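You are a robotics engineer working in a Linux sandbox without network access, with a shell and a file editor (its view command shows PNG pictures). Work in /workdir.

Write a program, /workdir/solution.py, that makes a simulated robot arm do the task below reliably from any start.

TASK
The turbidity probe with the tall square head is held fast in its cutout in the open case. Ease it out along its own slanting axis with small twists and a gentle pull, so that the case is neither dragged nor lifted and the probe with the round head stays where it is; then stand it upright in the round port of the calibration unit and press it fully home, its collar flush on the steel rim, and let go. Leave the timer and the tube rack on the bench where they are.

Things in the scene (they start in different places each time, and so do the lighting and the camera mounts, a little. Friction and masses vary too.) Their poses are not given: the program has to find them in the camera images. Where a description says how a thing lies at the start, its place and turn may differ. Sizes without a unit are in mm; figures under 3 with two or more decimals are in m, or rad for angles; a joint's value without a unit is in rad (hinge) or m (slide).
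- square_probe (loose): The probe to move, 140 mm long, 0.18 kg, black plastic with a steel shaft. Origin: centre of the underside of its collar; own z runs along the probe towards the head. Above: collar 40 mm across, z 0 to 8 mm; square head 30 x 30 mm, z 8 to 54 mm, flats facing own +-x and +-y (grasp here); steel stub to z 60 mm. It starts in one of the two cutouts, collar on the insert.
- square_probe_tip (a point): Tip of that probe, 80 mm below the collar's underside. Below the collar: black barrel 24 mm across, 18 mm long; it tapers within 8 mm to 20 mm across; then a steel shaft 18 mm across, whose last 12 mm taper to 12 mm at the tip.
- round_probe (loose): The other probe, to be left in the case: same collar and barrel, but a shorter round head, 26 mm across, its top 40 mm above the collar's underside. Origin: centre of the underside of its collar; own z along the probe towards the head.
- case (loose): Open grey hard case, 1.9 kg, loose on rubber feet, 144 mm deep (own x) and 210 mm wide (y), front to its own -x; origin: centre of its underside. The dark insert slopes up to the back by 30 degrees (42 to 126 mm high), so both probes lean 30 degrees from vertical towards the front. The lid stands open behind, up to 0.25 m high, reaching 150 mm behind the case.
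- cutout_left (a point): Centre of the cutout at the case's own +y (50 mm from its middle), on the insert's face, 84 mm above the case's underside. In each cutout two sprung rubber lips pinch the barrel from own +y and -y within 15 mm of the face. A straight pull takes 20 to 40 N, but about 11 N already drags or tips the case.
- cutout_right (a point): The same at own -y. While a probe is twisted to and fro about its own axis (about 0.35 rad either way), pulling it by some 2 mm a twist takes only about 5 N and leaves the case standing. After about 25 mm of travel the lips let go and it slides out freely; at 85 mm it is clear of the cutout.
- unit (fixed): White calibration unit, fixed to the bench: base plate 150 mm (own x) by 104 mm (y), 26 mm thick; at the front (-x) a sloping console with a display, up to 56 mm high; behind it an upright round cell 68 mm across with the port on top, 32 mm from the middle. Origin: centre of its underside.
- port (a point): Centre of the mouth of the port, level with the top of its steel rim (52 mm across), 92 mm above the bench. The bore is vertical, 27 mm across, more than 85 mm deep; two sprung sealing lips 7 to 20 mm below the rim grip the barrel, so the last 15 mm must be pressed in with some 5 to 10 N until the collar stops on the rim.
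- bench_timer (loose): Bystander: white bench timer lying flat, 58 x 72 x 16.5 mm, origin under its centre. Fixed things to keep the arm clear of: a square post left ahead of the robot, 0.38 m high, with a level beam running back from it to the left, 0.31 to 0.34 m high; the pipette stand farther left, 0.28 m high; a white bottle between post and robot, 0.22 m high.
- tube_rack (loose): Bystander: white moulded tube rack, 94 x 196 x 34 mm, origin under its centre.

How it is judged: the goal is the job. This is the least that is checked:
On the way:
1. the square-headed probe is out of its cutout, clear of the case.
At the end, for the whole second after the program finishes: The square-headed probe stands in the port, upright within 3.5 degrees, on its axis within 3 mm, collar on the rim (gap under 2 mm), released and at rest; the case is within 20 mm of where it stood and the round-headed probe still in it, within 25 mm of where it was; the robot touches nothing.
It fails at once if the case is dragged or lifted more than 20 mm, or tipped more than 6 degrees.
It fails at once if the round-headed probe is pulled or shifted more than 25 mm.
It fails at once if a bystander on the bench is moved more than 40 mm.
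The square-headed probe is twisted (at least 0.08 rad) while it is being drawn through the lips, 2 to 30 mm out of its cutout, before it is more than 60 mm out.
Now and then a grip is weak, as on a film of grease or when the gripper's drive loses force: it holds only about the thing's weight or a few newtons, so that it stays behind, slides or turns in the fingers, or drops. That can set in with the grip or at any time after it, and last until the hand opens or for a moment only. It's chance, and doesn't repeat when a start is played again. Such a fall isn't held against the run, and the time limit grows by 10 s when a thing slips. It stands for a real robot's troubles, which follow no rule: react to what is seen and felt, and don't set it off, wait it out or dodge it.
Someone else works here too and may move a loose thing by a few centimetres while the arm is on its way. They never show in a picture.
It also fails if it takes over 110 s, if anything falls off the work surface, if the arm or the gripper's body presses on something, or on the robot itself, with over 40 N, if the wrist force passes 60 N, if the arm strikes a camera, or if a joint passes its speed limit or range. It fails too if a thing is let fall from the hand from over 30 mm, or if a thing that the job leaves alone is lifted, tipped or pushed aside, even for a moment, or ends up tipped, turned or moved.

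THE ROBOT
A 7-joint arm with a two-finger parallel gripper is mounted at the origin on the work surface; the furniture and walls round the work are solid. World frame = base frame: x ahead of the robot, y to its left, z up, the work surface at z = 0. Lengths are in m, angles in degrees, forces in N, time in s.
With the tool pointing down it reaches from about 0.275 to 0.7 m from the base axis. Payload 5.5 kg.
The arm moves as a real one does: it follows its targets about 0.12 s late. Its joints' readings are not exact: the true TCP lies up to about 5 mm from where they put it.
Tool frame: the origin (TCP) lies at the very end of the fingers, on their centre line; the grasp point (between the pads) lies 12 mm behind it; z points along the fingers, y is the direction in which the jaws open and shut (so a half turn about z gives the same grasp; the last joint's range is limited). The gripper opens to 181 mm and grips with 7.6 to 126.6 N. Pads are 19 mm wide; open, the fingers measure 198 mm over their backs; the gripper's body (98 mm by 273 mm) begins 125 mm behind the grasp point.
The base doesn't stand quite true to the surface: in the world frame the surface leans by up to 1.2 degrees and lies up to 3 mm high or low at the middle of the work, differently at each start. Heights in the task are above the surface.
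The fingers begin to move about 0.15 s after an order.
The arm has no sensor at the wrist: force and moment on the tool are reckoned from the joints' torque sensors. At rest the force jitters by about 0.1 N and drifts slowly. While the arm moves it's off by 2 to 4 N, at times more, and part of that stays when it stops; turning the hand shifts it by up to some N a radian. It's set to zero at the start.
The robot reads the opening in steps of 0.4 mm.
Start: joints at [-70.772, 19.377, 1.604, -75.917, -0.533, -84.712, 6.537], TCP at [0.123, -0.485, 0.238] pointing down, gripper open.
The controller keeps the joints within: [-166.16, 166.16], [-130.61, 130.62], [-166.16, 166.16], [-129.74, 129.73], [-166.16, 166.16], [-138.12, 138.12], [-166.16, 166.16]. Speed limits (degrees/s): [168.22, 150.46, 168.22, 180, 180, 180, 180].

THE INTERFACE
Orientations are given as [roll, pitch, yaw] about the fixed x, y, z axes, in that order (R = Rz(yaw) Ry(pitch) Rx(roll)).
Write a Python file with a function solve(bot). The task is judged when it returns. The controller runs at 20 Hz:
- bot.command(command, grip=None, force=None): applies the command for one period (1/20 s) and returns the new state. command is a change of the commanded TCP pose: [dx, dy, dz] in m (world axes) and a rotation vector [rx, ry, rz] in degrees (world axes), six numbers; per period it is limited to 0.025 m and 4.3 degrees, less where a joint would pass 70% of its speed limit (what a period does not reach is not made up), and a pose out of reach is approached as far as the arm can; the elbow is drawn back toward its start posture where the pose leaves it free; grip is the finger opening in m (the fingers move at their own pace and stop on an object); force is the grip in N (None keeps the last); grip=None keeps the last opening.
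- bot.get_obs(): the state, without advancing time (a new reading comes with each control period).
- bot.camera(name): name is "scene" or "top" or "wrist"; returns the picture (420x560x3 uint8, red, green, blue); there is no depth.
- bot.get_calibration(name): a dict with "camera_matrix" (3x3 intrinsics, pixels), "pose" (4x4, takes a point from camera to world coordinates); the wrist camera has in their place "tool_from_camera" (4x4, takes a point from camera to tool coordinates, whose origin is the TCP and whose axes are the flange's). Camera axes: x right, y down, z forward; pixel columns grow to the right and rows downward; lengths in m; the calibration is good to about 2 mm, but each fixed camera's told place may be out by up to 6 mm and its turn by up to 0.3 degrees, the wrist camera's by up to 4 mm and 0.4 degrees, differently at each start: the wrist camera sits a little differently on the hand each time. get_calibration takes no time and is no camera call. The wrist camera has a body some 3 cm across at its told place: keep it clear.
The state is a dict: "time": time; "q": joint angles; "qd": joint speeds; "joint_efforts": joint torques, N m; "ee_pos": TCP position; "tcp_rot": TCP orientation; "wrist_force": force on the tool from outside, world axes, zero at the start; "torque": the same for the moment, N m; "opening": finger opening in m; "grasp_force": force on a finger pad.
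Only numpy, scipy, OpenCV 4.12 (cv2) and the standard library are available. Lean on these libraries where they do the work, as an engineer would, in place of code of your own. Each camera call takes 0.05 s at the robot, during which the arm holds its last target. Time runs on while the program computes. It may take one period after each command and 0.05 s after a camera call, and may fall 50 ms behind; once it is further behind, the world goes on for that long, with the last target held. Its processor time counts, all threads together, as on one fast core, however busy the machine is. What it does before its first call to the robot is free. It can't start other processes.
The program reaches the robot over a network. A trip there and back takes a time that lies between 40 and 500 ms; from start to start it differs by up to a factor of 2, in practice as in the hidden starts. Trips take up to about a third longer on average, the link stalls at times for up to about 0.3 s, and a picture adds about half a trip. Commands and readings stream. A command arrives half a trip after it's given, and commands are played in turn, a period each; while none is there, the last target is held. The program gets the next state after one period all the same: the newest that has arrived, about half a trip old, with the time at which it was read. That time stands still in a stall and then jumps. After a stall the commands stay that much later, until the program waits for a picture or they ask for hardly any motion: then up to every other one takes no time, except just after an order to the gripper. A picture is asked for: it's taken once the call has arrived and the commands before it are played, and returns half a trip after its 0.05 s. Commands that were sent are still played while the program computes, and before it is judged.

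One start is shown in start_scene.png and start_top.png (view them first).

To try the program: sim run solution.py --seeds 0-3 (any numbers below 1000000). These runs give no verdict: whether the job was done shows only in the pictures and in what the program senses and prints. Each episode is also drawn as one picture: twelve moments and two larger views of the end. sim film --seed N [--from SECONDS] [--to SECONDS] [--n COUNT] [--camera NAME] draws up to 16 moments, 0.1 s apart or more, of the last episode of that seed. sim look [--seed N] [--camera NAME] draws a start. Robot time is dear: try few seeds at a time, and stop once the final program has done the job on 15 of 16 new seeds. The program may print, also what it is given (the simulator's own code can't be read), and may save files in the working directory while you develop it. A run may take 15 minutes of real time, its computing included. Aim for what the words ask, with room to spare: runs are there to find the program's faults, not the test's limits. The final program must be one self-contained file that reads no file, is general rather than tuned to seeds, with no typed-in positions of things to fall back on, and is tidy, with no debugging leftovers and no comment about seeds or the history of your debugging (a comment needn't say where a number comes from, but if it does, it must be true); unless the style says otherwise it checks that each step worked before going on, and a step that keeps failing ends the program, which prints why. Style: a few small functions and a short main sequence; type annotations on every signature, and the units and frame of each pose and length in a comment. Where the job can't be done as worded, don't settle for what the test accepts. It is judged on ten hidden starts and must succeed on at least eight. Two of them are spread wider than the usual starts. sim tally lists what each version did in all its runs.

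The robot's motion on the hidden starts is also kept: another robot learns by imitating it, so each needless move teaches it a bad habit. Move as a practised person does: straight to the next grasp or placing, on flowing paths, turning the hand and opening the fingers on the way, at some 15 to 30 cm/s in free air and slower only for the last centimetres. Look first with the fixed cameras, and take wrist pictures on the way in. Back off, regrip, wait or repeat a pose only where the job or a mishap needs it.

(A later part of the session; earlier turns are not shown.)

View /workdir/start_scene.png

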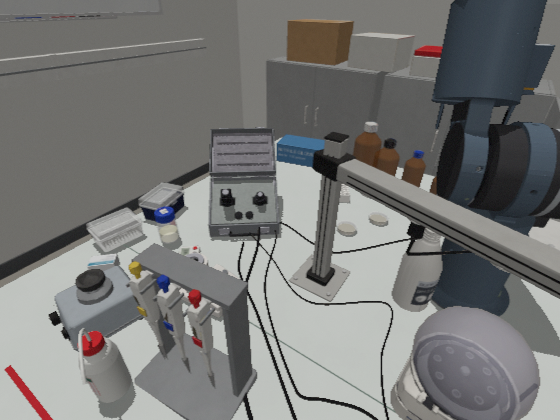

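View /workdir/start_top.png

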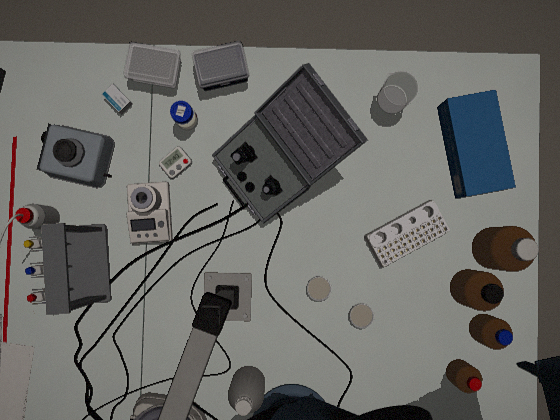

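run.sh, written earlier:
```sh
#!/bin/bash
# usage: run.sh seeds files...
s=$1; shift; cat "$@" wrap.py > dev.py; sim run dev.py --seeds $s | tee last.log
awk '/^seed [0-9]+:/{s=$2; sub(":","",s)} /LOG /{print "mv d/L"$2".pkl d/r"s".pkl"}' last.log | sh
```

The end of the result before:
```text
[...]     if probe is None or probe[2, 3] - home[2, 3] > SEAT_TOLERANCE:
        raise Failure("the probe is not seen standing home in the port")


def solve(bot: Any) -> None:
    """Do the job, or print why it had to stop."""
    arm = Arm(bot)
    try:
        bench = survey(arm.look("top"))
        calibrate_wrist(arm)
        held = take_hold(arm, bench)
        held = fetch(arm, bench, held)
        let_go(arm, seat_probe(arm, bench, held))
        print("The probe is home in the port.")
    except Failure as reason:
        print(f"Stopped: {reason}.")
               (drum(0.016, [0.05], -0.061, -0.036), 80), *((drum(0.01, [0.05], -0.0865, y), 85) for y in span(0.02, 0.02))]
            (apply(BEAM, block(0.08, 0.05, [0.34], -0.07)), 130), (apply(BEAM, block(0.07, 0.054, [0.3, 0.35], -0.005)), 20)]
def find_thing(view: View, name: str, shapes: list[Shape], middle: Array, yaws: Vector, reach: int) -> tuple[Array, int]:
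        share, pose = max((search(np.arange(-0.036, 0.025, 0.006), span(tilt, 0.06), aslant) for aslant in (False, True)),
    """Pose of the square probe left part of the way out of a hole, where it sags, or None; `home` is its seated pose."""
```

```bash
cd /workdir && cat -n solution.py
```

```bash
cd /workdir && cat inj.py wrap.py run.sh lg.py rep.py ed.py; sim tally
```

```text
     1	"""Ease the square-headed probe out of its case and seat it in the calibration unit's port.
     2	
     3	Lengths are in m, angles in rad, forces in N, times in s. A pose is a 4x4 matrix that takes points
     4	from a thing's own frame to the world frame, unless a comment names another parent frame.
     5	"""
     6	from dataclasses import dataclass
     7	from itertools import product
     8	from typing import Any, Callable, Sequence
     9	
    10	import cv2
    11	import numpy as np
    12	from scipy.interpolate import BPoly, make_interp_spline
    13	from scipy.ndimage import map_coordinates
    14	from scipy.optimize import least_squares
    15	from scipy.spatial.transform import Rotation, Slerp
    16	
    17	Array = np.ndarray
    18	Vector = Sequence[float] | Array
    19	Shape = list[tuple[Array, int]]  # convex parts, far ones first: (corners in own frame, grey level)
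    20	
    21	cv2.setNumThreads(1)
    22	
    23	
    24	class Failure(Exception):
    25	    """A step did not work."""
    26	
    27	
    28	class Slipped(Failure):
    29	    """The grip gave way."""
    30	
    31	
    32	# ---------------------------------------------------------------- geometry
    33	
    34	def frame(shift: Vector = (0, 0, 0), turn: Vector = (0, 0, 0)) -> Array:
    35	    """Pose from a translation and a rotation vector."""
    36	    pose = np.eye(4)
    37	    pose[:3, :3] = cv2.Rodrigues(np.array(turn, dtype=float))[0]
    38	    pose[:3, 3] = shift
    39	    return pose
    40	
    41	
    42	def apply(pose: Array, points: Vector) -> Array:
    43	    """Points (..., 3) of the pose's own frame, in its parent frame."""
    44	    return points @ pose[:3, :3].T + pose[:3, 3]
    45	
    46	
    47	def within(pose: Array, points: Array) -> Array:
    48	    """Points (..., 3) of the pose's parent frame, in its own frame."""
    49	    return (points - pose[:3, 3]) @ pose[:3, :3]
    50	
    51	
    52	def turn_between(start: Array, end: Array) -> Array:
    53	    """Rotation vector, parent axes, that turns one pose into the other."""
    54	    return Rotation.from_matrix(end[:3, :3] @ start[:3, :3].T).as_rotvec()
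    55	
    56	
    57	def grid(*axes: Vector) -> Array:
    58	    """Every combination of the given values, one per row."""
    59	    return np.array(list(product(*axes)), dtype=float)
    60	
    61	
    62	def span(limit: float, step: float) -> Array:
    63	    """Values from -limit to limit."""
    64	    return np.arange(-limit, limit + step / 2, step)
    65	
    66	
    67	def block(length: float, width: float, heights: Vector, x: float = 0, y: float = 0) -> Array:
    68	    """Corners of a level rectangle (length along x) at each of the heights."""
    69	    return grid((x - length / 2, x + length / 2), (y - width / 2, y + width / 2), heights)
    70	
    71	
    72	def drum(diameter: float, heights: Vector, x: float = 0, y: float = 0) -> Array:
    73	    """Points round a level circle at each of the heights."""
    74	    return np.vstack([arc(diameter, (x, y, z), 0, 3.0, 24)[0] for z in heights])
    75	
    76	
    77	# An outline is a (2, n, 3) array: n edge points, and the same moved 1 mm to the edge's bright side.
    78	
    79	def arc(diameter: float, centre: Vector, middle: float, half: float, count: int, bright: int = 1) -> Array:
    80	    """Outline of a level arc over the angles middle +- half; bright is 1 outside, -1 inside."""
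    81	    angles = middle + np.linspace(-half, half, count)
    82	    outward = np.c_[np.cos(angles), np.sin(angles), np.zeros(count)]
    83	    return np.stack([centre + outward * (diameter / 2 + step) for step in (0, 0.001 * bright)])
    84	
    85	
    86	def line(start: Vector, end: Vector, bright: Vector, count: int) -> Array:
    87	    """Outline of a straight edge; `bright` is the unit vector to its bright side."""
    88	    points = np.linspace(start, end, count)
    89	    return np.stack([points, points + 0.001 * np.array(bright)])
    90	
    91	
    92	# ---------------------------------------------------------------- the things and the robot
    93	
    94	INSERT = frame((0, 0, 0.084), (0, -np.pi / 6, 0))  # middle of the insert's face, case frame
    95	CUTOUT_Y = 0.05        # the cutouts lie at +- this y, insert frame
    96	HEAD_WIDTH = 0.030
    97	COLLAR_TOP = 0.008     # probe frame
    98	STUB_Z = 0.060         # top of the square probe, probe frame
    99	TIP_Z = -0.080         # its tip, probe frame
   100	LIPS_Z = -0.008        # middle of the cutout's lips, frame of the seated probe
   101	SAG_Z = -0.02          # a probe left part of the way out sags about this point, same frame
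   102	LIPS_TRAVEL = 0.027    # along the probe: the cutout's lips have let go
   103	CLEAR_TRAVEL = 0.092   # along the probe: its tip is clear of the cutout
   104	PORT_HEIGHT = 0.092    # rim above the bench
   105	BEAM = frame(turn=(0, 0, -0.33))  # the beam runs along this frame's -x, post frame
   106	
   107	FLIP = frame(turn=(np.pi, 0, 0))  # TCP pointing along -z, wrist camera on the +x side
   108	GRASP_Z = 0.016        # TCP when grasping, probe frame
   109	LOOK_Z = 0.095         # TCP for the picture on the way in, probe frame
   110	HOVER = 0.028          # tip above the rim for the picture of the port
   111	PORT_YAW = -1.55       # the hand's long side lies along the lane between post and pipette stand
   112	TIP_HEIGHT = 0.135     # carried tip, world z: over the other probe and the things on the bench
   113	TWIST = 0.35           # either way about the probe's axis
   114	OPENING = 0.066
   115	GRIP_FORCE = 70.0
   116	PRESS_GRIP = 12.0      # light enough to slip before the press can overload the wrist
   117	HOME_FORCE = 15.0      # more than the port's lips resist with
   118	SEAT_TOLERANCE = 0.01  # the rim's height is seen to better than this; a jam stops the probe higher
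   119	TRIES = 4
   120	
   121	PERIOD = 0.05
   122	ACCELERATION = 0.5     # m/s^2
   123	STIFFNESS = 2500.0     # N/m, of the arm across the tool
   124	SHOULDER = np.array([0, 0, 0.322])  # world frame
   125	WRIST = np.array([0, 0, -0.456])    # tool frame
   126	UPPER_ARM, FOREARM = 0.431, 0.353
   127	FOREARM_OFFSET = 0.064              # of the forearm from the wrist's centre, along joint 6
   128	MOTOR_LENGTH, MOTOR_RADIUS = 0.145, 0.05  # joint 6's motor, which sticks out to that side
   129	WRIST_REACH = (0.412, 0.80)         # shoulder to wrist, elbow folded and stretched
   130	HAND_BOXES = np.array([[(0, 0, -0.208), (0.036, 0.137, 0.062)],      # body: (middle, half size), tool frame
   131	                       [(-0.04, 0, -0.18), (0.025, 0.06, 0.043)],    # bracket on its back
   132	                       [(0, 0, -0.33), (0.045, 0.045, 0.06)],        # neck
   133	                       [(0.072, 0, -0.243), (0.02, 0.02, 0.02)]])    # camera
   134	BODY_EDGE = np.array([0.031, 0, -0.152])  # where the body cuts off the wrist camera's view, tool frame
   135	MARGIN = 0.018         # kept between the arm and the post or beam
   136	
   137	
   138	def case_shape(side: int) -> Shape:
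   139	    """The insert with both probes, case frame; the square one is at own +y if `side` is 1."""
   140	    parts = [(block(0.13, 0.18, [0]), 110)] + [(drum(0.023, [0], -0.05, y), 20) for y in (0.016, -0.016)]
   141	    for y in (CUTOUT_Y, -CUTOUT_Y):
   142	        parts += [(drum(0.04, [0, COLLAR_TOP], 0, y), 20), (block(0.024, 0.05, [0], 0, y), 20)]
   143	    y = side * CUTOUT_Y
   144	    parts += [(drum(0.026, [COLLAR_TOP, 0.034], 0, -y), 20), (drum(0.014, [0.04], 0, -y), 130),
   145	              (block(HEAD_WIDTH, HEAD_WIDTH, [COLLAR_TOP, 0.052], 0, y), 20), (drum(0.018, [STUB_Z], 0, y), 130)]
   146	    return [(apply(INSERT, corners), grey) for corners, grey in parts]
   147	
   148	
   149	def unit_shape() -> Shape:
   150	    """The calibration unit's console and cell top; the frame's origin is on the bench under the port."""
   151	    console = [(block(0.059, 0.094, [0.05], -0.068), 165), (block(0.029, 0.06, [0.05], -0.06, 0.0085), 45),
   152	               (drum(0.016, [0.05], -0.061, -0.036), 80), *((drum(0.01, [0.05], -0.0865, y), 85) for y in span(0.02, 0.02))]
   153	    return [*console, (drum(0.066, [0.088]), 165), (drum(0.052, [PORT_HEIGHT]), 145), (drum(0.027, [PORT_HEIGHT]), 45)]
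   154	
   155	
   156	def post_shape() -> Shape:
   157	    """The post with its foot, beam and black clamp; the frame's origin is on the bench under the post."""
   158	    return [(block(0.2, 0.16, [0], -0.04), 160), (block(0.115, 0.115, [0.008]), 120), (block(0.056, 0.056, [0.02]), 20),
   159	            (apply(BEAM, block(0.08, 0.05, [0.34], -0.07)), 130), (apply(BEAM, block(0.07, 0.054, [0.3, 0.35], -0.005)), 20)]
   160	
   161	
   162	def post_points() -> Array:
   163	    """Points over the upper post, its clamp and the beam, post frame."""
   164	    across = span(0.028, 0.028)
   165	    return apply(BEAM, np.vstack([grid(span(0.02, 0.02), span(0.02, 0.02), (0.2, 0.24, 0.28, 0.382)),
   166	                                  grid(np.arange(0.03, -0.25, -0.02), across, (0.305, 0.345))]))
   167	
   168	
   169	def probe_outline(aslant: bool) -> Array:
   170	    """The square probe's stub, collar and head as seen from own +x, probe frame.
   171	
   172	    Seen well aslant, the stub overlaps the head's far edge and the barrel shows beyond the collar.
   173	    """
   174	    bands = [line((0.015, -0.009, z), (0.015, 0.009, z), (1, 0, 0), 7) for z in (0.0183, 0.0487)]
   175	    if aslant:
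   176	        return np.hstack([*bands, *(arc(0.0172, (0, 0, STUB_Z), middle, 0.5, 12, bright=-1) for middle in (1.9, -1.9)),
   177	                          *(arc(0.04, (0, 0, 0.0024), middle, 0.13, 4) for middle in (0.55, -0.55))])
   178	    return np.hstack([*bands, arc(0.0172, (0, 0, STUB_Z), np.pi, 1.9, 28, bright=-1),
   179	                      arc(0.04, (0, 0, 0.0024), 0, 0.55, 14),
   180	                      line((-0.015, -0.009, 0.05), (-0.015, 0.009, 0.05), (-1, 0, 0), 10)])
   181	
   182	
   183	def pair_outline(side: int, aslant: bool) -> Array:
   184	    """Both probes in their cutouts, frame of the square probe."""
   185	    y = -2 * side * CUTOUT_Y
   186	    return np.hstack([probe_outline(aslant), arc(0.04, (0, y, 0.0024), 0, 0.55, 14),
   187	                      arc(0.0136, (0, y, 0.0394), np.arctan2(y, -0.07), 1.9, 24, bright=-1)])
   188	
   189	
   190	def finger_outline(opening: float) -> Array:
   191	    """The fingertips, tool frame."""
   192	    edges = []
   193	    for side in (1, -1):
   194	        y = side * opening / 2
   195	        edges += [line((0.006, y, 0), (-0.006, y, 0), (0, -side, 0), 8),
   196	                  line((-0.009, y, -0.003), (-0.009, y, -0.025), (-1, 0, 0), 8),
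   197	                  line((0.0099, y + side * 0.0035, 0), (0.0099, y + side * 0.006, 0), (1, 0, 0), 4)]
   198	    return np.hstack(edges)
   199	
   200	
   201	# ---------------------------------------------------------------- vision
   202	
   203	@dataclass
   204	class View:
   205	    """A picture with the camera that took it."""
   206	    image: Array   # log of the grey level, so that an edge is as strong in shadow as in light
   207	    matrix: Array  # intrinsics, pixels
   208	    pose: Array    # of the camera
   209	    last_row: float = np.inf  # the hand's body hides the rows below
   210	
   211	    def project(self, points: Array) -> Array:
   212	        """Pixels of points (..., 3) given in the camera's parent frame."""
   213	        rays = within(self.pose, points) @ self.matrix.T
   214	        return rays[..., :2] / rays[..., 2:]
   215	
   216	    def point_at(self, pixel: Vector, z: float) -> Array:
   217	        """The point at height z that is seen at a pixel."""
   218	        ray = self.pose[:3, :3] @ np.linalg.solve(self.matrix, [*pixel, 1.0])
   219	        return self.pose[:3, 3] + ray * (z - self.pose[2, 3]) / ray[2]
   220	
   221	    def aslant(self, probe: Array) -> bool:
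   222	        """Whether the camera looks at a probe's stub from well off its axis."""
   223	        x, _, z = within(probe, self.pose[:3, 3])
   224	        return np.arctan2(x, z - STUB_Z) > 0.47
   225	
   226	    def across(self, outline: Array, offsets: Array) -> tuple[Array, Array, Array]:
   227	        """Pixels of an outline, its unit normals there, and the image at pixel offsets along them."""
   228	        pixels, beside = self.project(outline)
   229	        normals = (beside - pixels) / np.linalg.norm(beside - pixels, axis=1, keepdims=True)
   230	        spots = pixels[:, None] + offsets[:, None] * normals[:, None]
   231	        return pixels, normals, map_coordinates(self.image, [spots[..., 1], spots[..., 0]], order=1, mode="nearest")
   232	
   233	
   234	def match_shape(view: View, shape: Shape, guess: Array, reach: int, scale: float) -> tuple[float, Array]:
   235	    """Slide a drawing of the shape over the scaled picture, up to `reach` pixels: correlation, pose."""
   236	    parts = [view.project(apply(guess, corners)) * scale for corners, _ in shape]
   237	    low = np.floor(np.vstack(parts).min(axis=0))
   238	    size = (np.vstack(parts).max(axis=0) - low + 2).astype(int)
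   239	    fine = np.zeros(size[::-1] * 4, np.uint8)
   240	    for pixels, (_, grey) in zip(parts, shape):
   241	        cv2.fillConvexPoly(fine, cv2.convexHull(np.round((pixels - low) * 4 + 1.5).astype(np.int32)), grey)
   242	    drawing, cover = (cv2.resize(layer.astype(np.float32), size, interpolation=cv2.INTER_AREA)
   243	                      for layer in (fine, fine > 0))
   244	    window = cv2.warpAffine(view.image, np.c_[np.eye(2), low - reach] / scale, size + 2 * reach,
   245	                            flags=cv2.INTER_LINEAR | cv2.WARP_INVERSE_MAP, borderMode=cv2.BORDER_REFLECT)
   246	    scores = cv2.matchTemplate(window, np.log(drawing + 20), cv2.TM_CCOEFF_NORMED, mask=np.float32(cover > 0.99))
   247	    _, score, _, spot = cv2.minMaxLoc(np.nan_to_num(scores, posinf=0, neginf=0))
   248	    middle = apply(guess, shape[-1][0].mean(axis=0))
   249	    found = view.point_at(view.project(middle) + (np.array(spot) - reach) / scale, middle[2])
   250	    return score, frame(found - middle) @ guess
   251	
   252	
   253	def find_shape(view: View, shape: Shape, guess: Array, yaws: Vector, reach: int, scale: float) -> tuple[float, Array]:
   254	    """Best match over turns of the guess about its own z: correlation, pose."""
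   255	    return max((match_shape(view, shape, guess @ frame(turn=(0, 0, yaw)), reach, scale) for yaw in yaws),
   256	               key=lambda match: match[0])
   257	
   258	
   259	def fit_outline(view: View, outline: Array, pose_of: Callable[[Array], Array], spread: Vector,
   260	                starts: Array, signed: bool = True) -> tuple[float, Array]:
   261	    """Fit a pose's parameters (zero, give or take `spread`) to the picture's edges.
   262	
   263	    Refines the best row of `starts`. Returns the share of the outline that lies on an edge, and the pose.
< truncated lines 264-516 >
... 516	
   517	def calibrate_wrist(arm: Arm) -> None:
   518	    """Correct the wrist camera's told place and roll by where it sees the fingertips."""
   519	    view = arm.look()
   520	    view.pose = told = arm.mount
   521	    share, error = fit_outline(view, finger_outline(arm.state["opening"]),
   522	                               lambda p: frame(p[:3]) @ told @ frame(turn=(0, 0, p[3])) @ np.linalg.inv(told),
   523	                               (0.004, 0.004, 0.004, 0.007),
   524	                               grid(span(0.007, 0.001), span(0.007, 0.001), span(0.003, 0.003), [0]))
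   525	    if share < 0.7:
   526	        raise Failure("the fingertips are not in the wrist picture")
   527	    arm.mount = np.linalg.inv(error) @ told
   528	
   529	
   530	def hand_at_port(port: Array, held: Array, height: float) -> Array:
   531	    """TCP pose that stands the held probe (pose in the tool frame) upright, its collar `height` over the port."""
   532	    return frame(port + (0, 0, height), (0, 0, PORT_YAW)) @ np.linalg.inv(held)
   533	
   534	
   535	def plan_grasp(bench: Bench, probe: Array) -> Array:
   536	    """TCP pose in the probe's frame: along the probe, or leaning just enough for the arm's reach and the post."""
   537	    stages = [probe] + [bench.cutout @ frame((0, 0, out), (0, 0, twist)) for out, twist in
   538	                        ((LIPS_TRAVEL, TWIST), (LIPS_TRAVEL, -TWIST), (CLEAR_TRAVEL + 0.01, 0))]
   539	
   540	    def room(grasp: Array) -> float:
   541	        over_port = hand_at_port(bench.port, np.linalg.inv(grasp), HOVER - TIP_Z)
   542	        return min(0, slack([*(stages @ grasp), over_port], bench.obstacles))
   543	
   544	    return max((frame((0, 0, GRASP_Z + 0.012), (0, lean, 0)) @ frame((0, 0, -0.012)) @ FLIP
   545	                for lean in np.arange(0, 0.4, 0.035)), key=room)
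   546	
   547	
   548	def approach(arm: Arm, bench: Bench) -> None:
   549	    """Bring the open hand over the square probe and find its cutout from there."""
   550	    for _ in range(TRIES):
   551	        goal = bench.cutout @ frame((0, 0, LOOK_Z - GRASP_Z)) @ plan_grasp(bench, bench.cutout)
   552	        start, way = arm.target[:3, 3], goal[:3, 3] - arm.target[:3, 3]
   553	        bow = np.linalg.norm(way) * np.array([0.07, -0.03, 0.1])  # up, and out from the base and the post
   554	        arm.move(goal, 0.28, [start + 0.3 * way + bow, start + 0.8 * way + bow], OPENING)
   555	        arm.hold(0.15)
   556	        cutout, exact = find_cutout(arm.look(), bench.cutout, bench.side)
   557	        moved = np.linalg.norm(within(bench.cutout, cutout[:3, 3])[:2])
   558	        bench.cutout = cutout
   559	        if exact and moved < 0.02:
   560	            return
   561	    raise Failure("the probes cannot be made out in the wrist picture")
   562	
   563	
   564	def close_on(arm: Arm, probe: Array, grasp: Array) -> Array | None:
   565	    """Put the open fingers round the head, centre them by sight and close them. Returns the probe's pose."""
   566	    goal = probe @ grasp
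   567	    above = max(0, within(probe, arm.target[:3, 3])[2] - GRASP_Z)
   568	    arm.move(goal, 0.12, [goal[:3, 3] + 0.8 * above * probe[:3, 2]], OPENING)
   569	    probe = find_probe(arm.look(settle=True), probe, sideways=0.009)
   570	    if probe is None:
   571	        return None
   572	    arm.zero, arm.squeeze = arm.state["wrist_force"], GRIP_FORCE
   573	    arm.move(probe @ grasp, 0.02, grip=HEAD_WIDTH + 0.008)
   574	    arm.hold(0.3)
   575	    arm.hold(0.45, 0.0)
   576	    return probe
   577	
   578	
   579	def take_hold(arm: Arm, bench: Bench) -> Array:
   580	    """Go to the seated probe and grasp its head. Returns the probe's pose in the tool frame."""
   581	    for _ in range(TRIES):
   582	        approach(arm, bench)
   583	        grasp = plan_grasp(bench, bench.cutout)
   584	        if (probe := close_on(arm, bench.cutout, grasp)) is not None:
   585	            bench.cutout = probe
   586	            return np.linalg.inv(grasp)
   587	        arm.move(frame((LOOK_Z - GRASP_Z) * bench.cutout[:3, 2]) @ arm.target, 0.12)
   588	    raise Failure("the head is not seen between the fingers")
   589	
   590	
   591	def regrip(arm: Arm, home: Array, over: Array, plan: Callable[[Array], Array]) -> tuple[Array, Array]:
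   592	    """Open the hand, back off to the TCP pose `over`, and grasp the probe that stayed in the hole at `home`.
   593	
   594	    `plan` gives the grasp (TCP pose, probe frame) for a probe pose. Returns the probe's pose and that grasp.
   595	    """
   596	    arm.holding = False
   597	    arm.hold(0.3, OPENING)
   598	    arm.move(over, 0.12)
   599	    probe = find_loose_probe(arm.look(settle=True), home)
   600	    if probe is None:
   601	        raise Failure("the probe was dropped and does not stand where it can be regripped")
   602	    grasp = plan(probe)
   603	    if (probe := close_on(arm, probe, grasp)) is None:
   604	        raise Failure("the head is not seen between the fingers")
   605	    return probe, grasp
   606	
   607	
   608	def twist_out(arm: Arm, cutout: Array, held: Array, out: float) -> None:
   609	    """Twist the held probe, now `out` of its cutout, to and fro while drawing it gently through the lips."""
   610	    lips = cutout @ frame((0, within(cutout, arm.state["ee_pos"])[1], LIPS_Z))
   611	    hand = np.linalg.inv(lips @ frame((0, 0, out))) @ arm.target
   612	    # The lips allow a slightly leaning hand to turn about its own axis, which keeps the arm far steadier.
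   613	    leaning = abs(hand[0, 2]) > 0.12
   614	    about = np.array([0, 0, 1.0]) if leaning else -hand[:3, 2]
   615	    # Joint friction throws the TCP aside whenever the twist reverses. So each sense of turning has
   616	    # its own offset (cutout axes), trimmed by what is measured while turning that way.
   617	    first = sense = 1 if leaning else -1
   618	    offsets = {first: np.zeros(3), -first: np.array([0, -0.0045, 0.0018 if leaning else 0.0004])}
   619	    offset, angle, rate, weak = np.zeros(3), 0.0, 0.0, 0
   620	    for _ in range(round(25 / PERIOD)):
   621	        weak = 0 if arm.firm else weak + 1
   622	        if abs(angle) < 0.036:
   623	            if weak * PERIOD > 0.5:
   624	                raise Slipped("the grip has lost its force")
   625	            if out >= LIPS_TRAVEL and sense == first:
   626	                return
   627	        if sense * angle > TWIST - 0.035:
   628	            sense = -sense
   629	        rate += np.clip(0.07 * sense - rate, -0.05, 0.05)  # rad per period
   630	        angle += rate
   631	        if out < LIPS_TRAVEL and abs(angle) < TWIST - 0.08:  # the lips hold fast while the twist reverses
   632	            pull = -arm.force @ cutout[:3, 2]
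   633	            out += 0.00028 * np.clip((10 - pull) / 3, 0, 1)
   634	        spin = arm.state["qd"][6]  # degrees/s; the last joint turns against the probe's z
   635	        if abs(spin) > 45:
   636	            measured, stray = -int(np.sign(spin)), arm.stray(lips, apply(held, (0, 0, LIPS_Z - out)))
   637	            offsets[measured] -= 0.08 * stray
   638	            offsets[-measured] -= 0.02 * stray
   639	        offset += 0.6 * (offsets[sense] - offset)
   640	        arm.step(lips @ frame(offset, angle * about) @ frame((0, 0, out)) @ hand)
   641	    raise Failure("the probe does not come loose under a gentle pull")
   642	
   643	
   644	def loosen(arm: Arm, bench: Bench, held: Array, out: float) -> None:
   645	    """Ease the probe, now `out` of its cutout, through the lips, and see that it came along with the hand."""
   646	    arm.holding = True
   647	    twist_out(arm, bench.cutout, held, out)
   648	    probe = find_probe(arm.look(), arm.pose @ held, 0.0015, tilt=0.06)
   649	    if probe is None or within(arm.pose @ held, probe[:3, 3])[2] < -0.006 or not arm.firm:
   650	        raise Slipped("the probe is not held fast")
   651	
   652	
   653	def carry(arm: Arm, bench: Bench, held: Array) -> None:
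   654	    """Draw the loosened probe clear and take it over the port by the shortest arc that has room."""
   655	    along = bench.cutout[:3, 2]
   656	    out = within(bench.cutout, (arm.target @ held)[:3, 3])[2]
   657	    clear = frame((CLEAR_TRAVEL - out) * along) @ arm.target
   658	    goal = hand_at_port(bench.port, held, HOVER - TIP_Z)
   659	
   660	    def via(bow: Array) -> list[Array]:
   661	        return [clear[:3, 3] + 0.06 * along, (clear[:3, 3] + goal[:3, 3]) / 2 + bow, goal[:3, 3] + (0, 0, 0.025)]
   662	
   663	    def merit(bow: Array) -> float:
   664	        poses = curve(clear, goal, via(bow), 16)
   665	        tips = (poses @ held @ (0, 0, TIP_Z, 1))[:, :3]
   666	        away = np.minimum(*(np.linalg.norm((tips - end)[:, :2], axis=1) for end in tips[[0, -1]])) > 0.055
   667	        room = min(0, slack(poses[1:-1], bench.obstacles), tips[away, 2].min(initial=1) - TIP_HEIGHT)
   668	        return 30 * room - np.linalg.norm(bow)
   669	
   670	    bow = max(grid(np.arange(-0.05, 0.26, 0.05), [0], np.arange(0.04, 0.25, 0.04)), key=merit)
   671	    axis = bench.cutout @ frame(within(bench.cutout, arm.state["ee_pos"]))
   672	    if not (arm.follow(timed(curve(arm.target, clear), 0.08, last=0.08), axis=axis, limit=16)
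   673	            and arm.follow(timed(curve(arm.target, goal, via(bow)), 0.25, first=0.08))):
   674	        raise Failure("the probe caught on something on its way to the port")
   675	
   676	
   677	def straighten(arm: Arm, cutout: Array, probe: Array, grasp: Array) -> float:
   678	    """Swing the grasped probe back onto its cutout's axis, easing it off the edge. Returns how far out it is."""
   679	    ease = 0.014 * np.arccos(min(1, probe[:3, 2] @ cutout[:3, 2]))
   680	    out = max(0, np.linalg.norm(within(cutout, probe[:3, 3]) - (0, 0, SAG_Z)) + SAG_Z + ease)
   681	    goal = cutout @ frame((0, 0, out)) @ grasp
   682	    arm.move(goal, 0.03, [arm.target[:3, 3] + ease * probe[:3, 2], goal[:3, 3]])
   683	    return out
   684	
   685	
   686	def fetch(arm: Arm, bench: Bench, held: Array) -> Array:
   687	    """Get the grasped probe out and over the port, regripping if it stays behind. Returns its pose, tool frame."""
   688	    out = 0.0
   689	    for _ in range(TRIES):
   690	        try:
   691	            loosen(arm, bench, held, out)
   692	            carry(arm, bench, held)
   693	            return held
   694	        except Slipped as reason:
   695	            print(f"Taking hold again: {reason}.")
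   696	        over = bench.cutout @ frame((0, 0, CLEAR_TRAVEL)) @ plan_grasp(bench, bench.cutout)
   697	        if slack(curve(arm.target, over), bench.obstacles) < -MARGIN / 2:
   698	            raise Failure("the probe was dropped on the way")
   699	        probe, grasp = regrip(arm, bench.cutout, over, lambda pose: plan_grasp(bench, pose))
   700	        held, out = np.linalg.inv(grasp), straighten(arm, bench.cutout, probe, grasp)
   701	    raise Failure("no grip on the probe holds")
   702	
   703	
   704	def press_home(arm: Arm, port: Array, held: Array) -> bool:
   705	    """Lower the held probe (pose in the tool frame) into the port until it stops. True if it is home."""
   706	    seat, mouth = (hand_at_port(port, held, height) for height in (0, 0.004 - TIP_Z))
   707	    if arm.target[2, 3] > mouth[2, 3] - 0.03:  # not yet in the bore
   708	        if not arm.follow(timed(curve(arm.target, mouth, [mouth[:3, 3] + (0, 0, 0.018)]), 0.06, last=0.05)):
   709	            return False
   710	    arm.squeeze = PRESS_GRIP
   711	    for height, speed in ((0.028, 0.06), (0.007, 0.02), (-0.04, 0.004)):  # shaft, barrel, collar onto the rim
   712	        drop = arm.target[2, 3] - seat[2, 3] - height
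   713	        poses = timed(curve(arm.target, frame((0, 0, -drop)) @ arm.target), speed, speed, speed)
   714	        if drop > 0 and not arm.follow(poses, axis=frame(seat[:3, 3]), limit=HOME_FORCE):
   715	            break
   716	    pressed, short = arm.force[2] > 0.7 * HOME_FORCE, arm.state["ee_pos"][2] - seat[2, 3]
   717	    arm.step(frame((0, 0, arm.state["ee_pos"][2] - arm.target[2, 3])) @ arm.target)  # ease off
   718	    if pressed and short > SEAT_TOLERANCE:  # jammed, unless the probe has slid forward in the fingers
   719	        probe = find_probe(arm.look(), arm.pose @ held, 0.0015, tilt=0.06)
   720	        return probe is not None and probe[2, 3] - port[2] < SEAT_TOLERANCE
   721	    return pressed
   722	
   723	
   724	def seat_probe(arm: Arm, bench: Bench, held: Array) -> Array:
   725	    """Line the held probe up with the port by sight and press it home. Returns its pose when home."""
   726	    for _ in range(TRIES):
   727	        view = arm.look(settle=True)
   728	        probe, port = find_probe(view, arm.pose @ held, 0, tilt=0.54), find_port(view, bench.port)
   729	        if probe is None or port is None:
   730	            raise Failure(f"the {'held probe' if probe is None else 'port'} cannot be made out in the wrist picture")
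   731	        home, arm.zero = frame(port, (0, 0, PORT_YAW)), arm.state["wrist_force"]
   732	        try:
   733	            if press_home(arm, port, np.linalg.inv(arm.pose) @ probe):
   734	                return home
   735	        except Slipped as reason:
   736	            print(f"Taking hold again: {reason}.")
   737	            regrip(arm, home, hand_at_port(port, held, LOOK_Z), lambda _: np.linalg.inv(held))
   738	            if press_home(arm, port, held):
   739	                return home
   740	        print("The probe did not go home: lifting it to line it up again.")
   741	        arm.follow(timed(curve(arm.target, hand_at_port(port, held, HOVER - TIP_Z)), 0.08), limit=50)
   742	        arm.squeeze = GRIP_FORCE
   743	    raise Failure("the probe does not go into the port")
   744	
   745	
   746	def let_go(arm: Arm, home: Array) -> None:
   747	    """Open the fingers, withdraw, and see that the probe stands at its pose `home`."""
   748	    arm.holding = False
   749	    arm.hold(0.3, OPENING)
   750	    arm.follow(timed(curve(arm.target, frame((0, 0, 0.075)) @ arm.target), 0.15), limit=50)
   751	    probe = find_probe(arm.look(settle=True), home, sideways=0.0045)
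   752	    if probe is None or probe[2, 3] - home[2, 3] > SEAT_TOLERANCE:
   753	        raise Failure("the probe is not seen standing home in the port")
   754	
   755	
   756	def solve(bot: Any) -> None:
   757	    """Do the job, or print why it had to stop."""
   758	    arm = Arm(bot)
   759	    try:
   760	        bench = survey(arm.look("top"))
   761	        calibrate_wrist(arm)
   762	        held = take_hold(arm, bench)
   763	        held = fetch(arm, bench, held)
   764	        let_go(arm, seat_probe(arm, bench, held))
   765	        print("The probe is home in the port.")
   766	    except Failure as reason:
   767	        print(f"Stopped: {reason}.")
```

```text


_s0=solve
def solve(bot):
    import glob,os
    mode=open('mode.txt').read().split(); kind=mode.pop(0); open('mode.txt','w').write(' '.join(mode)); print('INJECT',kind)
    if kind[0]=='m':
        global survey
        s0=survey; d=[float(x) for x in kind[1:].split(',')]
        def survey(v):
            b=s0(v); b.cutout=frame(b.cutout[:3,3]+(d[0],d[1],0),(0,0,d[2]))@frame(-b.cutout[:3,3])@b.cutout; return b
    class B:
        t0=None; on=False; done=False; n=0
        def get_obs(s): return s.fake(bot.get_obs())
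        def get_calibration(s,n): return bot.get_calibration(n)
        def camera(s,n): return bot.camera(n)
        def fake(s,o):
            if s.on and kind[0]=='g': o=dict(o,grasp_force=70.)
            return o
        def command(s,c,grip=None,force=None):
            o=bot.get_obs()
            if s.t0 is None and o['grasp_force']>30: s.t0=o['time']; s.p0=np.array(o['ee_pos'])
            if s.t0 and not s.done and not s.on:
                d=np.linalg.norm(o['ee_pos']-s.p0)
                if (kind[0] in 'gwb' and d>float(kind[1:])/1e3) or (kind[0]=='p' and force<20 and o['ee_pos'][2]<.17): s.on=True
            if s.on:
                s.n+=1
                if grip and grip>.05: s.on=False; s.done=True
                elif kind[0] in 'gw': grip=.0306
                else: grip=.034 if s.n<6 else 0.
            return s.fake(bot.command(c,grip=grip,force=force))
    _s0(B())


import pickle as _pk, os as _os, hashlib as _h
class _Log:
    def __init__(s,b): s.b=b; s.L=[]; s.P=[]; s.o0=b.get_obs()
    def get_obs(s): return s.b.get_obs()
    def get_calibration(s,n): return s.b.get_calibration(n)
    def camera(s,n):
        im=s.b.camera(n); s.P.append((n,im,s.b.get_calibration(n),s.b.get_obs(),len(s.L))); return im
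    def command(s,c,grip=None,force=None):
        o=s.b.command(c,grip=grip,force=force); s.L.append((np.array(c),grip,o)); return o
_solve=solve
def solve(bot):
    l=_Log(bot)
    global _l; _l=l
    try: _solve(l); l.camera('top'); l.camera('scene')
    finally:
        n=_h.md5(l.P[0][1].tobytes()).hexdigest()[:6]; _pk.dump((l.o0,l.L,l.P),open(f'd/L{n}.pkl','wb')); print('LOG',n)

_fo=fit_outline
def fit_outline(*a,**k):
    r=_fo(*a,**k); print('  t=%.1f fit%d %.2f'%(_l.get_obs()['time'],a[1].shape[1],r[0]),(r[1][:3,3]*1e3).round(1)); return r
#!/bin/bash
# usage: run.sh seeds files...
s=$1; shift; cat "$@" wrap.py > dev.py; sim run dev.py --seeds $s | tee last.log
awk '/^seed [0-9]+:/{s=$2; sub(":","",s)} /LOG /{print "mv d/L"$2".pkl d/r"s".pkl"}' last.log | sh
from u import *; import sys
from base import frame,Rotation,turn_between
def ps(o): return frame(o['ee_pos'],Rotation.from_euler('xyz',o['tcp_rot'],True).as_rotvec())
def plot(seed,t0,t1,fn='p.png'):
    o0,L,P=load('r%d'%seed); T=ps(o0); R=[]
    for c,g,o in L:
        p=T[:3,3]+c[:3]; T=frame(turn=np.radians(c[3:]))@T; T[:3,3]=p; R.append((o['time'],T.copy(),o))
    R=[r for r in R if t0<=r[0]<=t1]; A=R[0][1]; t=np.array([r[0] for r in R])
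    rows=[('pos cmd/meas xy mm',[np.r_[((r[1][:3,3]-A[:3,3])@A[:3,:3])[:2],((r[2]['ee_pos']-A[:3,3])@A[:3,:3])[:2]]*1e3 for r in R]),
      ('z mm',[[(r[1][:3,3]-A[:3,3])@A[:3,2]*1e3,(r[2]['ee_pos']-A[:3,3])@A[:3,2]*1e3] for r in R]),
      ('force',[r[2]['wrist_force']@A[:3,:3] for r in R]),('torque',[r[2]['torque']@A[:3,:3] for r in R]),
      ('open mm,grasp/2',[[r[2]['opening']*1e3,r[2]['grasp_force']/2] for r in R])]
    im=np.full((220*len(rows),1500,3),255,'u1'); C=[(0,0,255),(0,160,0),(255,0,0),(0,160,200)]
    for k,(n,Y) in enumerate(rows):
        Y=np.array(Y); lo,hi=Y.min(),Y.max()+1e-9; X=60+(t-t[0])/(t[-1]-t[0])*1430
        for v in np.linspace(lo,hi,5):
            y=int(k*220+205-(v-lo)/(hi-lo)*190); cv2.line(im,(60,y),(1500,y),(220,)*3); cv2.putText(im,'%.2f'%v,(0,y),0,.45,(0,0,0))
        for j in range(Y.shape[1]): cv2.polylines(im,[np.c_[X,k*220+205-(Y[:,j]-lo)/(hi-lo)*190].astype('i4')],False,C[j],1,cv2.LINE_AA)
        cv2.putText(im,n,(70,k*220+14),0,.5,(0,0,0))
    for s in range(int(t[0])+1,int(t[-1])+1): cv2.putText(im,'|%d'%s,(int(60+(s-t[0])/(t[-1]-t[0])*1430),1098),0,.45,(0,0,0))
    cv2.imwrite(fn,im)
if __name__=='__main__': plot(int(sys.argv[1]),float(sys.argv[2]),float(sys.argv[3]),*sys.argv[4:])
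from off import *
import off; off.fit_outline=off._fo
for s in sys.argv[1:]:
    f=Fake(int(s)); arm=Arm(f); L,P=f.L,f.P; b=survey(lk(arm,0)); t=np.array([l[2]['time'] for l in L])
    case=b.cutout@np.linalg.inv(INSERT@frame((0,b.side*.05,0)))
    gf=np.array([l[2]['grasp_force'] for l in L]); op=np.array([l[2]['opening'] for l in L]); Q=np.array([l[2]['q'] for l in L])
    msg=''
    if P[-2][0]=='top':
        a=lk(arm,0); e=lk(arm,len(P)-2); sh=[]
        for pt in ((0,-b.side*.05,.09),(.12,0,.19)):
            u=a.project(apply(case,pt)).round().astype(int); r=22
            W=np.eye(2,3,dtype='f4'); W[:,2]=u-r
            try: c,W=cv2.findTransformECC(a.image[u[1]-r:u[1]+r,u[0]-r:u[0]+r].copy(),e.image,W,cv2.MOTION_TRANSLATION); sh.append('%.1fmm(%.2f)'%(np.linalg.norm(W[:,2]-(u-r))*2.3,c))
            except Exception: sh.append('?')
        msg='case shift '+' '.join(sh)
    i=np.where((gf>1))[0]; print(s,'case',case[:2,3].round(3),round(np.degrees(np.arctan2(case[1,0],case[0,0]))),b.side,'port',b.port[:2].round(3),msg,'q4min %.0f q7max %.0f'%(Q[:,3].min(),Q[:,6].max()),'grip',[(float(round(t[j],1)),round(gf[j])) for j in range(1,len(gf)) if abs(gf[j]-gf[j-1])>8])
    from wr import cl
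    print('     motor gap %.0f mm'%(1e3*min(min(cl(q)) for q in Q[50::3])),'lean %.0f'%np.degrees(np.arccos(-ps(L[-1][2])[2,2])))
s=open('solution.py').read()
def sub(a,b,new):
    global s
    i=s.index(a); j=s.index(b,i) if b else len(s); s=s[:i]+new+s[j:]
def rep(a,b):
    global s
    assert a in s,a; s=s.replace(a,b)
def save(): open('solution.py','w').write(s)
versions 1-2: 14 runs
version 3, e1.py: 2 runs, on seeds 2-3; peak wrist force 2 N, highest fall 0 mm, largest shift of a thing to be left alone 0 mm
version 4, dev.py: 2 runs, on seeds 2-3; peak wrist force 18 N, highest fall 0 mm, largest shift of a thing to be left alone 10 mm
version 5, dev.py: 1 runs, on seeds 1; peak wrist force 1 N, highest fall 0 mm, largest shift of a thing to be left alone 0 mm
version 6, dev.py: 2 runs, on seeds 1-2; peak wrist force 60 N, highest fall 0 mm, largest shift of a thing to be left alone 1 mm
version 7, dev.py: 6 runs, on seeds 0-5; peak wrist force 42 N, highest fall 0 mm, largest shift of a thing to be left alone 3 mm
version 8, dev.py: 8 runs, on seeds 1-8; peak wrist force 25 N, highest fall 0 mm, largest shift of a thing to be left alone 8 mm
version 9, dev.py: 2 runs, on seeds 7-8; peak wrist force 32 N, highest fall 0 mm, largest shift of a thing to be left alone 3 mm
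version 10, dev.py: 4 runs, on seeds 9-12; peak wrist force 48 N, highest fall 18 mm, largest shift of a thing to be left alone 4 mm
version 11, dev.py: 4 runs, on seeds 6-7,9,12; peak wrist force 28 N, highest fall 0 mm, largest shift of a thing to be left alone 2 mm
version 12, dev.py: 3 runs, on seeds 13-15; peak wrist force 61 N, highest fall 20 mm, largest shift of a thing to be left alone 4 mm
version 13, dev.py: 4 runs, on seeds 15-18; peak wrist force 63 N, highest fall 19 mm, largest shift of a thing to be left alone 5 mm
version 14, dev.py: 2 runs, on seeds 17,19; peak wrist force 25 N, highest fall 18 mm, largest shift of a thing to be left alone 4 mm
The program as it stands hasn't run.
```

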